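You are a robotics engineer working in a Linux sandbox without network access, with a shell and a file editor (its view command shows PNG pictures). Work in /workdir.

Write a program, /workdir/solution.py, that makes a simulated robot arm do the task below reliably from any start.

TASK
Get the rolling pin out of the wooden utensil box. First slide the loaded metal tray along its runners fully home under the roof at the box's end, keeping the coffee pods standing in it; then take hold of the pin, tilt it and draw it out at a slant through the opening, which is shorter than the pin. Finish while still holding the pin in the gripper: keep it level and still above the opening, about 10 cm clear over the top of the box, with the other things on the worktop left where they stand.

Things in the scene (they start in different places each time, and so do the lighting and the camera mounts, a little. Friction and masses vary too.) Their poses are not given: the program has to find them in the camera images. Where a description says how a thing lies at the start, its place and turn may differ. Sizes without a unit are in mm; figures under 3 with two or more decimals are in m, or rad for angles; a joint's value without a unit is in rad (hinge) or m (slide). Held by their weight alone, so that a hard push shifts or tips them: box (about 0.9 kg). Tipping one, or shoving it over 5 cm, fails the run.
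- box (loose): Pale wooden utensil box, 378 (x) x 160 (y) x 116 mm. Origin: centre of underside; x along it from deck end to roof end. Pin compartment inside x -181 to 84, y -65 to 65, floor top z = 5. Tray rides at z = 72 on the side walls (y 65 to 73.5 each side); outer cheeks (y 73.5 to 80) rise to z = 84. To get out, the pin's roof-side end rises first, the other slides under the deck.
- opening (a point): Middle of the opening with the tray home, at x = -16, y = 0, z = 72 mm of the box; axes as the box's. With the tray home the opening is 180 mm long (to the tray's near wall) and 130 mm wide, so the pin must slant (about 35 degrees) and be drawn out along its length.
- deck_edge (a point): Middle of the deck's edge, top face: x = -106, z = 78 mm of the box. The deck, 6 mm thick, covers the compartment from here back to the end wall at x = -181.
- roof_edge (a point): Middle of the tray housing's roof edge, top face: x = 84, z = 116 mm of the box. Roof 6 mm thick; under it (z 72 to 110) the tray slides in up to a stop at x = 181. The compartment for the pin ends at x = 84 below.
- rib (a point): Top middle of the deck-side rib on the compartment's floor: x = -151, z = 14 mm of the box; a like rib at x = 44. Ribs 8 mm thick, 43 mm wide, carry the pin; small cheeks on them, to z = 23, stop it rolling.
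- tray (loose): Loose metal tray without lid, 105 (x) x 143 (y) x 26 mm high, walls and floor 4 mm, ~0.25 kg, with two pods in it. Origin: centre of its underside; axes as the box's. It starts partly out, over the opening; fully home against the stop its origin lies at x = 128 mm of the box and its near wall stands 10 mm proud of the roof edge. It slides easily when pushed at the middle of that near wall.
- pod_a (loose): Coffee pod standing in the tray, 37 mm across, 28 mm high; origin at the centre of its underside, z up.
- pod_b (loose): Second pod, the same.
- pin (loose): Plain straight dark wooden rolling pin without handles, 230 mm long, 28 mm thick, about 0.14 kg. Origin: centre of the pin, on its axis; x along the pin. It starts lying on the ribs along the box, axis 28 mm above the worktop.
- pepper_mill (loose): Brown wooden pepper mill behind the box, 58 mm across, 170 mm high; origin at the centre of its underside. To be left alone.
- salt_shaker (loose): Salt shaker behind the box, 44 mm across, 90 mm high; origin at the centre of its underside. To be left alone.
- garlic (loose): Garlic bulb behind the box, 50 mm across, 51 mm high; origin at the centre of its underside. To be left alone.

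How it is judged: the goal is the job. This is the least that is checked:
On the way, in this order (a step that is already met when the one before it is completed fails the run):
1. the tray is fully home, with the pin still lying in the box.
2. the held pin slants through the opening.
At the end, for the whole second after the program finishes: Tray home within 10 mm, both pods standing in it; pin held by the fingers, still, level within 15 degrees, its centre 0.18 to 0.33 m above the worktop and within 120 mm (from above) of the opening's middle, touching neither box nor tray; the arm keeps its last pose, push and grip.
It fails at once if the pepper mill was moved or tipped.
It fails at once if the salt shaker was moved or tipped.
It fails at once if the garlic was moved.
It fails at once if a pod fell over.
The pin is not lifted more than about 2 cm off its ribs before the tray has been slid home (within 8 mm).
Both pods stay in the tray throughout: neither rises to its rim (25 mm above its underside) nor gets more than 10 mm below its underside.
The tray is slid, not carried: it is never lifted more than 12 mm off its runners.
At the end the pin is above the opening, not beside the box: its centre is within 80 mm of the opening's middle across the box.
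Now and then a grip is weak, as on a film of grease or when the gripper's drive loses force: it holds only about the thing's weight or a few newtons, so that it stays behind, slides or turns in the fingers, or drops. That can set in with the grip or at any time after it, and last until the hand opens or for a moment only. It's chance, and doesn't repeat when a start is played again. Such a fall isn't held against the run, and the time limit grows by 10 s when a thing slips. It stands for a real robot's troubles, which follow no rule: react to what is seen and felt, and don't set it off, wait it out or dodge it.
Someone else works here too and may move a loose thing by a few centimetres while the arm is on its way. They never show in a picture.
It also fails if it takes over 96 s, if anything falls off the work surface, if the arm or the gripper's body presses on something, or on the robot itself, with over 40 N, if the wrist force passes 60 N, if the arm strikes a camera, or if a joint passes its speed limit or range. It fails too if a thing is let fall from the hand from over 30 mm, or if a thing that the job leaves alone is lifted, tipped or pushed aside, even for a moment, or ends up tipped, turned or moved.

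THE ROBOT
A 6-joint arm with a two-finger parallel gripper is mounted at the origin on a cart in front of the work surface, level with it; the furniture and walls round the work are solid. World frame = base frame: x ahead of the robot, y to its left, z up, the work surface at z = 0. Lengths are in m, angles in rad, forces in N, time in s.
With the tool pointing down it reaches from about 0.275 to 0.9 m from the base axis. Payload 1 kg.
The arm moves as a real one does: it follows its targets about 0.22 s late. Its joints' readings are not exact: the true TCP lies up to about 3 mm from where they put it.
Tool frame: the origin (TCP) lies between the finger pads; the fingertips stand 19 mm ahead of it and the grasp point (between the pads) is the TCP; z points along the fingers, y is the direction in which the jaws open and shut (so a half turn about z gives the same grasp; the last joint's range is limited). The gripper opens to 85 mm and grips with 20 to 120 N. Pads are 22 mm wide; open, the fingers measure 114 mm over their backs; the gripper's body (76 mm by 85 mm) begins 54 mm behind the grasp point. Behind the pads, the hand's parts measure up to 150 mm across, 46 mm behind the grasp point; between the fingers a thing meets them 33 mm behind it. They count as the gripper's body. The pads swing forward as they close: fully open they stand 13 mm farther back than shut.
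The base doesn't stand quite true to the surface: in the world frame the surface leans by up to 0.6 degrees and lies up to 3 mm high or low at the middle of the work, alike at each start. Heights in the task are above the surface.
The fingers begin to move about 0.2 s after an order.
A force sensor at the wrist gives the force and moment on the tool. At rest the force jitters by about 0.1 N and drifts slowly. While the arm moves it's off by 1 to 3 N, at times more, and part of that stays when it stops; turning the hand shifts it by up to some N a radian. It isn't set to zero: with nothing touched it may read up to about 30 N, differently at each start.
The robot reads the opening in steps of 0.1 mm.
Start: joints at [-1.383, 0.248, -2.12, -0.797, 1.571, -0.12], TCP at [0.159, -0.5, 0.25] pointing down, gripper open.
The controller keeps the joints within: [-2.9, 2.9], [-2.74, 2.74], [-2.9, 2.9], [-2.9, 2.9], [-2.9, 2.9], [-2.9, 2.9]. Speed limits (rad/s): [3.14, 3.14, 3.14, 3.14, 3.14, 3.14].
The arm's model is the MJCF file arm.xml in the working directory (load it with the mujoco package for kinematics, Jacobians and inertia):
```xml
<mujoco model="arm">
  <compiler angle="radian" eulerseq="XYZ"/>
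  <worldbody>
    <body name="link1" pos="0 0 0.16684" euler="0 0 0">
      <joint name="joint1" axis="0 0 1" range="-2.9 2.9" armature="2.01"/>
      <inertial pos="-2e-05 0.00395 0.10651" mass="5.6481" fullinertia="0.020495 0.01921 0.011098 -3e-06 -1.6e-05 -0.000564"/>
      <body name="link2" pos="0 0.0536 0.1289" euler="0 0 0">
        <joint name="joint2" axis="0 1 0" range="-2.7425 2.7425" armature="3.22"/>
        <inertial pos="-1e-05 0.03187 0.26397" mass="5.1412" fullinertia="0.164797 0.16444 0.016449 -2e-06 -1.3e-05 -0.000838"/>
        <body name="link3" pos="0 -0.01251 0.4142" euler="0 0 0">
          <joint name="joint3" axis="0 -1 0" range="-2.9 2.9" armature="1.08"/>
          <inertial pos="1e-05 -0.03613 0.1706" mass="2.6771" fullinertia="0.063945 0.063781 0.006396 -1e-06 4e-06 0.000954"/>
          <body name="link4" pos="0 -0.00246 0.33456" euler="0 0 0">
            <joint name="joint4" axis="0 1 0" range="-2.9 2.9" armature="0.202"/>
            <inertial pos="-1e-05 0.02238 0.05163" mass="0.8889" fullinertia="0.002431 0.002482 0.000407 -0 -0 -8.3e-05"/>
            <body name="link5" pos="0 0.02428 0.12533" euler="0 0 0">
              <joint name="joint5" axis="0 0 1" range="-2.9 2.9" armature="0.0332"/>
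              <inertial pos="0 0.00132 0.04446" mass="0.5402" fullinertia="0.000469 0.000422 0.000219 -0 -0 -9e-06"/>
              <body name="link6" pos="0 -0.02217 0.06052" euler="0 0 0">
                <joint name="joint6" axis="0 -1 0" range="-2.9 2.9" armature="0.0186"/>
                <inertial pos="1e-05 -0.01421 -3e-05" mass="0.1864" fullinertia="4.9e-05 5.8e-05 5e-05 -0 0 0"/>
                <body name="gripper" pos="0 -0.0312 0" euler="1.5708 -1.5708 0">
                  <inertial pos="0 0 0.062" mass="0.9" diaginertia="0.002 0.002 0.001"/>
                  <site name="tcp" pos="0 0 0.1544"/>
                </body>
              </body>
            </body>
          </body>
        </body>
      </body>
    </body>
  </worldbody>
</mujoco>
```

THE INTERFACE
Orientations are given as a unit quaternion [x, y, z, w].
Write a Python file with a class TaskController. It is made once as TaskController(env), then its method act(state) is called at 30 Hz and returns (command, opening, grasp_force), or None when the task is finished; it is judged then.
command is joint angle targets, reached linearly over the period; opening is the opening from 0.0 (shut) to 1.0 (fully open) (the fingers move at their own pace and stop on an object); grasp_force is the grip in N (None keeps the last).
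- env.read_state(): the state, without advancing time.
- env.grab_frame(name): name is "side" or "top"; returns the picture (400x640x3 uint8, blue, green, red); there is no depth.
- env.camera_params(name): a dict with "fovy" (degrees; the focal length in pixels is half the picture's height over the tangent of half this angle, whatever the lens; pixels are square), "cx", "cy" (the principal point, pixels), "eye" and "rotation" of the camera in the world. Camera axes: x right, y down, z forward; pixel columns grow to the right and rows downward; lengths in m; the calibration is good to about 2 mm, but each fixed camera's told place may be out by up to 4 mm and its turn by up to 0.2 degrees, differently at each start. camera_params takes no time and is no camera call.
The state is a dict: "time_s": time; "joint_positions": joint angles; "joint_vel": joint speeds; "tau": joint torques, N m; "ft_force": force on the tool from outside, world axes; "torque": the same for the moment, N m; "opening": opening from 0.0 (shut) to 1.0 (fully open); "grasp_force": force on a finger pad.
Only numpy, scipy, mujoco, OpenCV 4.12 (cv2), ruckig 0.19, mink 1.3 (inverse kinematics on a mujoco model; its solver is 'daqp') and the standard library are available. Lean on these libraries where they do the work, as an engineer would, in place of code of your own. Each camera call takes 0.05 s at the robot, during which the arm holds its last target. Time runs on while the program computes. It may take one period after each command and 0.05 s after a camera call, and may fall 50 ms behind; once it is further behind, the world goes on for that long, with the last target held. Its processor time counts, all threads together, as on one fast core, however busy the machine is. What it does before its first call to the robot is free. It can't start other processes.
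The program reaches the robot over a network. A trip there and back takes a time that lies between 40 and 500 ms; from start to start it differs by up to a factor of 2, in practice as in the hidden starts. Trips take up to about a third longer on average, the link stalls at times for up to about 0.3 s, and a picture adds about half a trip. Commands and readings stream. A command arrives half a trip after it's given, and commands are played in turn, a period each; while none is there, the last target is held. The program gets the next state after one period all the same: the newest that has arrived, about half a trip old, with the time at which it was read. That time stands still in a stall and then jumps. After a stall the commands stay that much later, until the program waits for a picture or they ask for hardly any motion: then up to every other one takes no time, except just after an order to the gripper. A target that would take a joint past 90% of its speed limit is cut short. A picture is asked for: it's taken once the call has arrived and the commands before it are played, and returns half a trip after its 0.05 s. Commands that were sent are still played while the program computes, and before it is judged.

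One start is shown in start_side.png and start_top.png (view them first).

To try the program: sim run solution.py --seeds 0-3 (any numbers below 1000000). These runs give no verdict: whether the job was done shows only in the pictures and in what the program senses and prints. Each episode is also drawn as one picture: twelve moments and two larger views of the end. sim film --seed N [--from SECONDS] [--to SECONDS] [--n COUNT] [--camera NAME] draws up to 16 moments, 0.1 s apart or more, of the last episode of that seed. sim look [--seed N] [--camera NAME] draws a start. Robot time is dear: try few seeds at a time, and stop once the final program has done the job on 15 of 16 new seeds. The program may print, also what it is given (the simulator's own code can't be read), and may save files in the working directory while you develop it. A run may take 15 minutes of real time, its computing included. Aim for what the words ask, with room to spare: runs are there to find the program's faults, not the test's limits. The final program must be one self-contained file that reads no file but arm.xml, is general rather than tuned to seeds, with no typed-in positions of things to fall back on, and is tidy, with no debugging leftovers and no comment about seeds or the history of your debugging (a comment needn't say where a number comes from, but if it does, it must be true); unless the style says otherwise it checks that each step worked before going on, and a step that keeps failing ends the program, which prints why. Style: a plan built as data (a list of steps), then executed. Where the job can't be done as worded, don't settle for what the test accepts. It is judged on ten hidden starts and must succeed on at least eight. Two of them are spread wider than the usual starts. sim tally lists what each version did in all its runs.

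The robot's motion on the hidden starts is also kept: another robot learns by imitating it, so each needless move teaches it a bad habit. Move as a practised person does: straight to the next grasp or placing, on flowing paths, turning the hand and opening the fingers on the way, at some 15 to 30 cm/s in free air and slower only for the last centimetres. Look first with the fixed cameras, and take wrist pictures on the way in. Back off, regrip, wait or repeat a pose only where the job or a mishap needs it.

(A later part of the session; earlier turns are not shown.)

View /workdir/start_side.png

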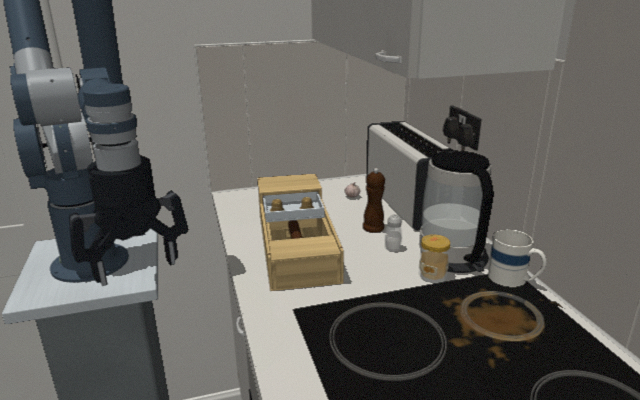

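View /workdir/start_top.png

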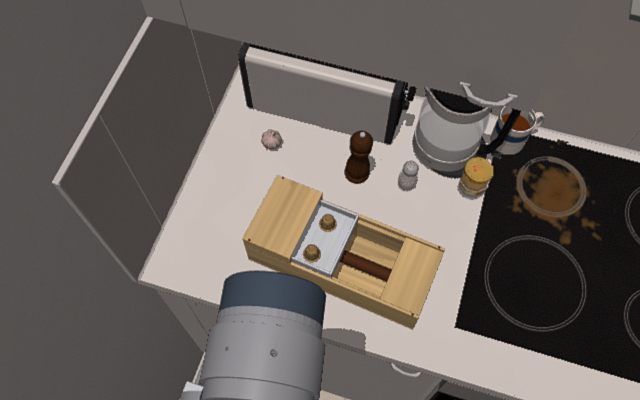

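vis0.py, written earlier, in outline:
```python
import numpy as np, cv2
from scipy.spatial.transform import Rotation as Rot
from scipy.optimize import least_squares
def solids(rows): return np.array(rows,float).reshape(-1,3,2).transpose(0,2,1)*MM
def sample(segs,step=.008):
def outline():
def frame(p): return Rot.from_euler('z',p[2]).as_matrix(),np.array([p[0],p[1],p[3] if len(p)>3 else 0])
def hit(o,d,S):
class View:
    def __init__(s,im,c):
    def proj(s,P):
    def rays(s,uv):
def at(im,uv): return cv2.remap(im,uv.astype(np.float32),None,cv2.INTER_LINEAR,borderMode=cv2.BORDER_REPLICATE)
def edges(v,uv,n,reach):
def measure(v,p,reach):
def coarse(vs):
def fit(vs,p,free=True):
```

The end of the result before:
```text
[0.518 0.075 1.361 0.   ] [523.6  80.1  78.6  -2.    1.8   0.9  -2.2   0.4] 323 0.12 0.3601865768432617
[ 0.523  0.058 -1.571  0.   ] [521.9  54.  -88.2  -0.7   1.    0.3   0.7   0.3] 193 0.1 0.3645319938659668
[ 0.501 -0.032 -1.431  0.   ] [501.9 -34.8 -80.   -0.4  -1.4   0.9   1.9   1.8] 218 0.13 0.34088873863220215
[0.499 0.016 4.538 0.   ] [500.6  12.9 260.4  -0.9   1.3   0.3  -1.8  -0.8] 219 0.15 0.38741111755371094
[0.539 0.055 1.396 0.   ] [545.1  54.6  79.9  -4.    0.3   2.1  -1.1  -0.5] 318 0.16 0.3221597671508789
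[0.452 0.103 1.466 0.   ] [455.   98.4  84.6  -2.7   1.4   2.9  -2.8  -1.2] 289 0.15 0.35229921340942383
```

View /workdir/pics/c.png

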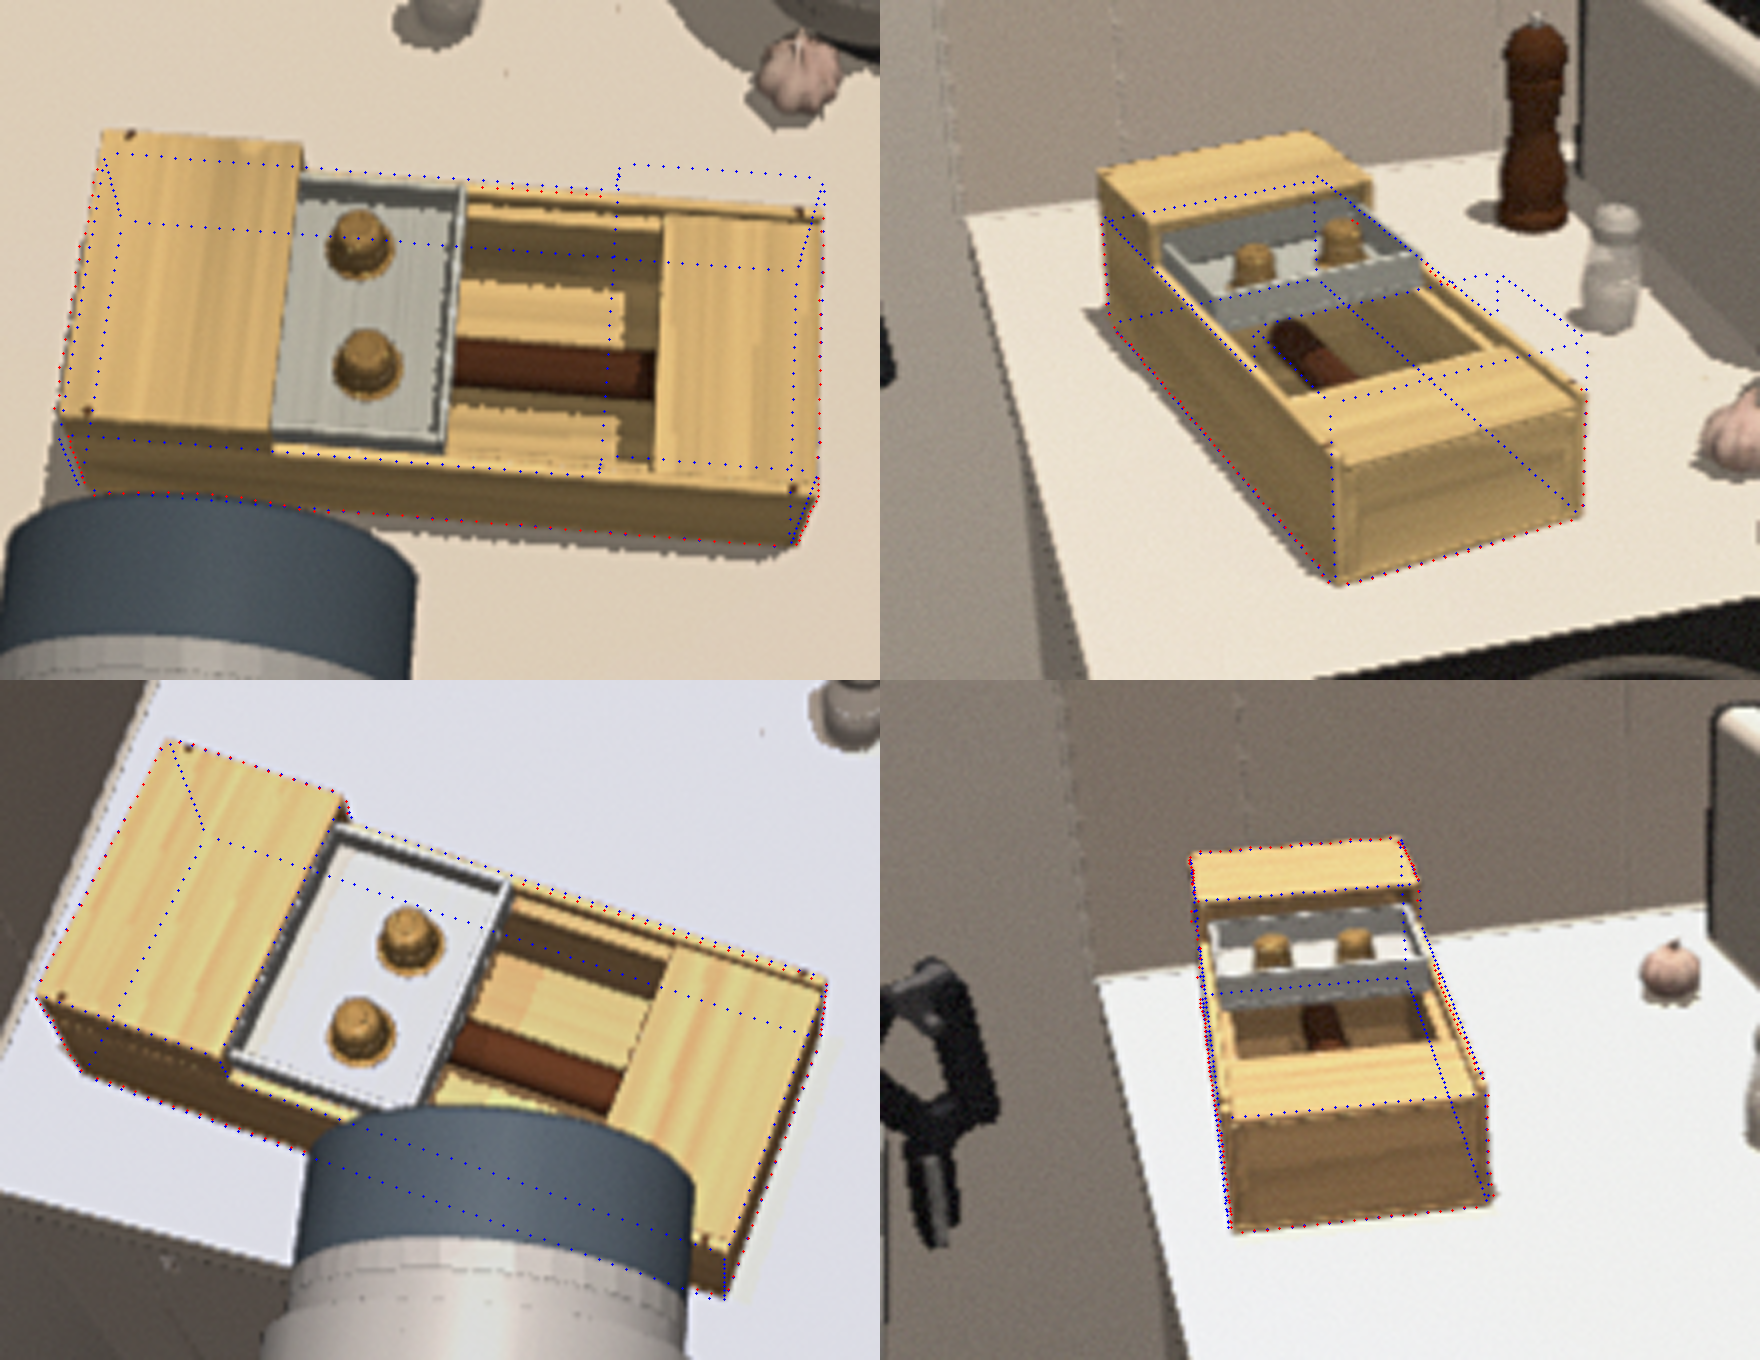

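```bash
cd /workdir; cat > clr.py <<'E'
import numpy as np
OB=[(-200,-181,0,78),(-200,200,-10,5),(-155,-147,0,14),(40,48,0,14),(-200,-106,72,78),(74,180,72,98),(84,200,0,72),(84,189,110,116)]
def clear(ex,ez,a):
    ex,ez=np.broadcast_arrays(ex,ez);c,s=np.cos(a),np.sin(a);out=[]
    for x0,x1,z0,z1 in OB:
        d=[]
        for u in(0,230):
            for w in(-14,14):
                x=ex+u*c-w*s;z=ez+u*s+w*c;dx=np.maximum(x0-x,x-x1);dz=np.maximum(z0-z,z-z1)
                d.append(np.hypot(np.maximum(dx,0),np.maximum(dz,0))+np.minimum(np.maximum(dx,dz),0))
        for x in(x0,x1):
            for z in(z0,z1):
                u=(x-ex)*c+(z-ez)*s;w=-(x-ex)*s+(z-ez)*c;dx=abs(u-115)-115;dz=abs(w)-14
                d.append(np.hypot(np.maximum(dx,0),np.maximum(dz,0))+np.minimum(np.maximum(dx,dz),0))
        out.append(np.min(d,0))
    return np.array(out)
if __name__=='__main__':
  X,Z=np.meshgrid(np.arange(-180,-90,.5),np.arange(20,45,.5))
  for a in range(0,40,2):
    C=clear(X,Z,np.radians(a));m=C.min(0);i=np.unravel_index(m.argmax(),m.shape);print(a,X[i],Z[i],m[i].round(1),C[:,i[0],i[1]].round(0))
E
python3 clr.py
```

```text
0 -166.0 43.0 15.0 [15. 24. 15. 15. 15. 18. 20. 57.]
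2 -166.5 41.5 13.9 [14. 23. 14. 21. 14. 14. 20. 51.]
4 -167.0 40.0 12.7 [13. 21. 13. 26. 14. 13. 21. 46.]
6 -167.0 39.0 12.1 [13. 20. 12. 33. 12. 13. 21. 41.]
8 -166.0 38.0 11.3 [13. 19. 11. 38. 11. 12. 20. 36.]
10 -164.5 37.0 10.3 [14. 18. 10. 44. 10. 11. 20. 31.]
12 -163.5 36.0 9.3 [15. 17.  9. 50.  9. 10. 20. 28.]
14 -162.5 35.0 8.2 [15. 16.  8. 55.  8. 10. 21. 27.]
16 -160.0 34.5 7.1 [17. 16.  7. 61.  7.  9. 23. 25.]
18 -156.0 34.0 6.7 [21. 16.  7. 66.  7.  7. 26. 22.]
20 -153.0 33.5 6.1 [23. 15.  6. 70.  6.  6. 31. 19.]
22 -143.5 33.5 7.6 [32. 16. 11. 73.  8.  8. 36. 10.]
24 -142.0 28.5 10.2 [33. 11. 10. 73. 11. 10. 38. 10.]
26 -140.5 28.0 10.4 [34. 10. 12. 78. 10. 17. 45. 12.]
28 -133.0 29.0 11.3 [41. 12. 19. 80. 11. 22. 50. 11.]
30 -108.0 38.0 14.4 [66. 21. 46. 81. 14. 25. 53. 14.]
32 -91.0 44.0 17.7 [83. 27. 63. 81. 18. 28. 55. 18.]
34 -94.0 38.0 20.9 [79. 21. 57. 81. 21. 30. 57. 21.]
36 -90.5 38.5 22.2 [82. 22. 60. 83. 22. 35. 61. 26.]
38 -91.0 38.0 22.0 [81. 22. 59. 86. 22. 40. 67. 32.]
```

```bash
cd /workdir; python3 - <<'E'
s=open('vis0.py').read();s=s[:s.index("if __name__")]
s+='''
import mujoco,pickle,os
from scipy.spatial.transform import Slerp
class TaskController:
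    def __init__(s,env):
        s.env=env;s.m=mujoco.MjModel.from_xml_path('arm.xml');s.d=mujoco.MjData(s.m);s.st=env.read_state();s.q=s.st['joint_positions'].copy();s.g=s.run();s.log=[];s.op=1;s.shots=[]
    def fk(s,q):
        s.d.qpos[:]=q;mujoco.mj_kinematics(s.m,s.d);mujoco.mj_comPos(s.m,s.d);return s.d.site_xpos[0].copy(),Rot.from_matrix(s.d.site_xmat[0].reshape(3,3))
    def ik(s,p,R):
        q=s.q.copy();J=np.zeros((6,6))
        for i in range(4):
            a,B=s.fk(q);mujoco.mj_jacSite(s.m,s.d,J[:3],J[3:],0);q+=np.linalg.solve(J,np.r_[p-a,(R*B.inv()).as_rotvec()])
        return q
    def move(s,w):
        p,R=s.fk(s.q);P=[p];Rs=[R];T=[0]
        for x,z,a,v in w:
            p=s.o+s.R@[x*MM,0,z*MM];R=Rot.from_matrix(s.R)*Rot.from_euler('y',-a,degrees=True)*s.down
            T.append(T[-1]+max(np.linalg.norm(p-P[-1])/v,(R*Rs[-1].inv()).magnitude()/(v*6),1e-3));P.append(p);Rs.append(R)
        t=np.minimum(np.arange(-12,T[-1]*30+13)/30,T[-1]).clip(0);Q=Slerp(T,Rot.concatenate(Rs))(t).as_quat();Q*=np.sign(Q@Q[0])[:,None]
        X=np.c_[np.stack([np.interp(t,T,c) for c in np.array(P).T],1),Q];h=np.hanning(14)[1:-1];h/=h.sum()
        for x in np.stack([np.convolve(c,h,'valid') for c in X.T],1):
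            s.q=s.ik(x[:3],Rot.from_quat(x[3:]));yield
    def wait(s,t):
        for i in range(int(t*30)):yield
    def look(s):
        d={n:(s.env.grab_frame(n),s.env.camera_params(n)) for n in('top','side')};d['st']=s.env.read_state();d['q']=s.q;s.shots.append(d);return [View(*d[n]) for n in('top','side')]
    def run(s):
        vs=s.look();p=coarse(vs);p[2]%=np.pi;x,_,_=fit(vs,p);s.R,s.o=frame(x[:4]);print(x)
        s.down=max((Rot.from_euler('xz',[180,a],degrees=True) for a in(0,180)),key=lambda D:-(Rot.from_matrix(s.R)*D*s.fk(s.q)[1].inv()).magnitude()*-1*-1)
        s.down=Rot.from_euler('xz',[180,180],degrees=True)
        s.op=.54
        yield from s.move([(-150,200,10,.28),(-60,145,15,.2)]);yield from s.wait(.3);s.look()
        yield from s.move([(-55,98,15,.12),(45,98,15,.08),(61,98,15,.03)]);yield from s.wait(.5);s.look()
        yield from s.move([(-53,125,0,.15)]);yield from s.wait(.3);s.look()
        yield from s.move([(-53,70,0,.12),(-53,31,0,.05)]);yield from s.wait(.3);s.op=0;yield from s.wait(1.2);s.look()
        w=[]
        for ex,ez,a,v in[(-167,35,2,.04),(-165,37,10,.06),(-160,34.5,16,.06),(-153,33.5,20,.06),(-143,31,24,.06),(-125,32,30,.08),(-100,36,35,.1),(-75,55,35,.15),(-80,110,28,.2),(-131,230,0,.2)]:
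            c,n=np.cos(np.radians(a)),np.sin(np.radians(a));w.append((ex+115*c-3*n,ez+115*n+3*c,a,v))
        yield from s.move(w);yield from s.wait(.5);s.look()
        pickle.dump((s.shots,s.log,x),open('data/e%d.pkl'%len([f for f in os.listdir('data') if f[0]=='e']),'wb'))
    def act(s,st):
        s.st=st
        try:next(s.g)
        except StopIteration:return None
        s.log.append((st,s.q.copy(),s.op));return s.q,s.op,60
'''
open('explore.py','w').write(s)
E
python3 - <<'E'
import sys;sys.path.insert(0,'/workdir')
import os;os.chdir('/workdir')
from explore import *
class E:
    def read_state(s):return {'joint_positions':np.array([-1.383, 0.248, -2.12, -0.797, 1.571, -0.12])}
c=TaskController(E());R0=c.fk(c.q)[1]
for a in(0,180):
    R=Rot.from_euler('z',90,degrees=True)*Rot.from_euler('xz',[180,a],degrees=True);print(a,np.degrees((R*R0.inv()).as_rotvec()))
E
```

```text
0 [-1.64538980e-02 -1.73361977e-02  1.62364780e+02]
180 [-1.21385540e-02  1.15207805e-02 -1.76352187e+01]
```

```bash
cd /workdir; time sim run explore.py --seeds 0-2; ls pics
```

```text
seed 0: ran (20.93 s, 0.08 s of it while the program computed)
  peaks (forces smoothed over 0.04 s; joint_speed as a share of its limit): {'wrist_N': 6.34, 'joint_speed': 0.34}
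  printed:
    [ 5.23576818e-01  8.01453592e-02  1.37171532e+00 -2.00268151e-03
      1.81492397e+00  9.48904385e-01 -2.20684285e+00  3.73441223e-01]
seed 1: ran (23.04 s, 0.11 s of it while the program computed)
  peaks (forces smoothed over 0.04 s; joint_speed as a share of its limit): {'wrist_N': 5.83, 'joint_speed': 0.29}
  printed:
    [ 0.50375252 -0.03606406  1.74289022 -0.00206013 -0.3207521   1.74565033
      0.84509959  1.12709237]
seed 2: ran (23.02 s, 0.09 s of it while the program computed)
  peaks (forces smoothed over 0.04 s; joint_speed as a share of its limit): {'wrist_N': 5.7, 'joint_speed': 0.34}
  printed:
    [ 0.50356836  0.01487151  1.40234454 -0.003054    1.6067819   1.56786995
     -3.02093127 -0.98527212]
seed 0 drawn, picture: /workdir/pics/film_9_0.png
seed 1 drawn, picture: /workdir/pics/film_9_1.png
seed 2 drawn, picture: /workdir/pics/film_9_2.png
3 run
c.png
film_9_0.png
film_9_1.png
film_9_2.png
look_1.png
m_side.png
m_top.png
z.png

real	1m49.938s
user	0m0.061s
sys	0m0.020s
```

View /workdir/pics/film_9_0.png

```bash
cd /workdir; ls data; cat > sh.py <<'E'
import pickle,sys
from vis0 import *
for k in range(3):
    shots,log,x=pickle.load(open(f'data/e{k}.pkl','rb'));R,o=frame(x[:4]);cols=[]
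    for d in shots:
        r=[]
        for n in('top','side'):
            v=View(*d[n]);c=v.proj(o+[0,0,.1]).astype(int)-[120,110];r.append(cv2.resize(d[n][0][c[1]:c[1]+200,c[0]:c[0]+240],None,fx=2.5,fy=2.5,interpolation=cv2.INTER_CUBIC))
        cols.append(np.vstack(r))
    cv2.imwrite(f'pics/e{k}.png',np.vstack([np.hstack(cols[:3]),np.hstack(cols[3:])]))
E
python3 sh.py; python3 -c "import matplotlib"
```

View /workdir/pics/e0.png

View /workdir/pics/e1.png

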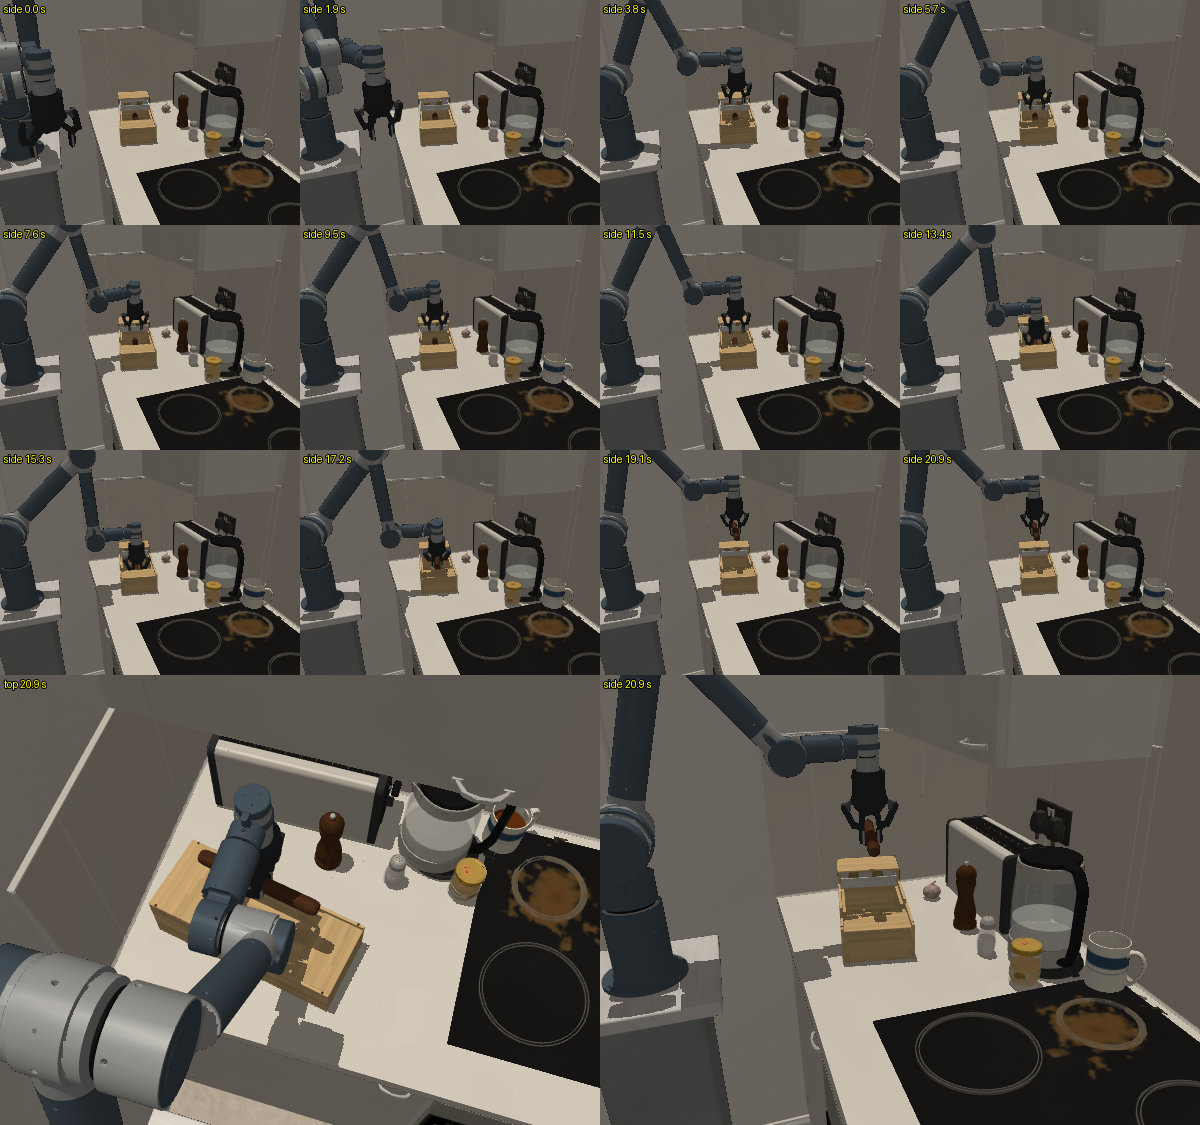

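```text
e0.pkl
e1.pkl
e2.pkl
s0.pkl
s1.pkl
s2.pkl
s3.pkl
s4.pkl
s5.pkl
Traceback (most recent call last):
  File "<string>", line 1, in <module>
    import matplotlib
ModuleNotFoundError: No module named 'matplotlib'
```

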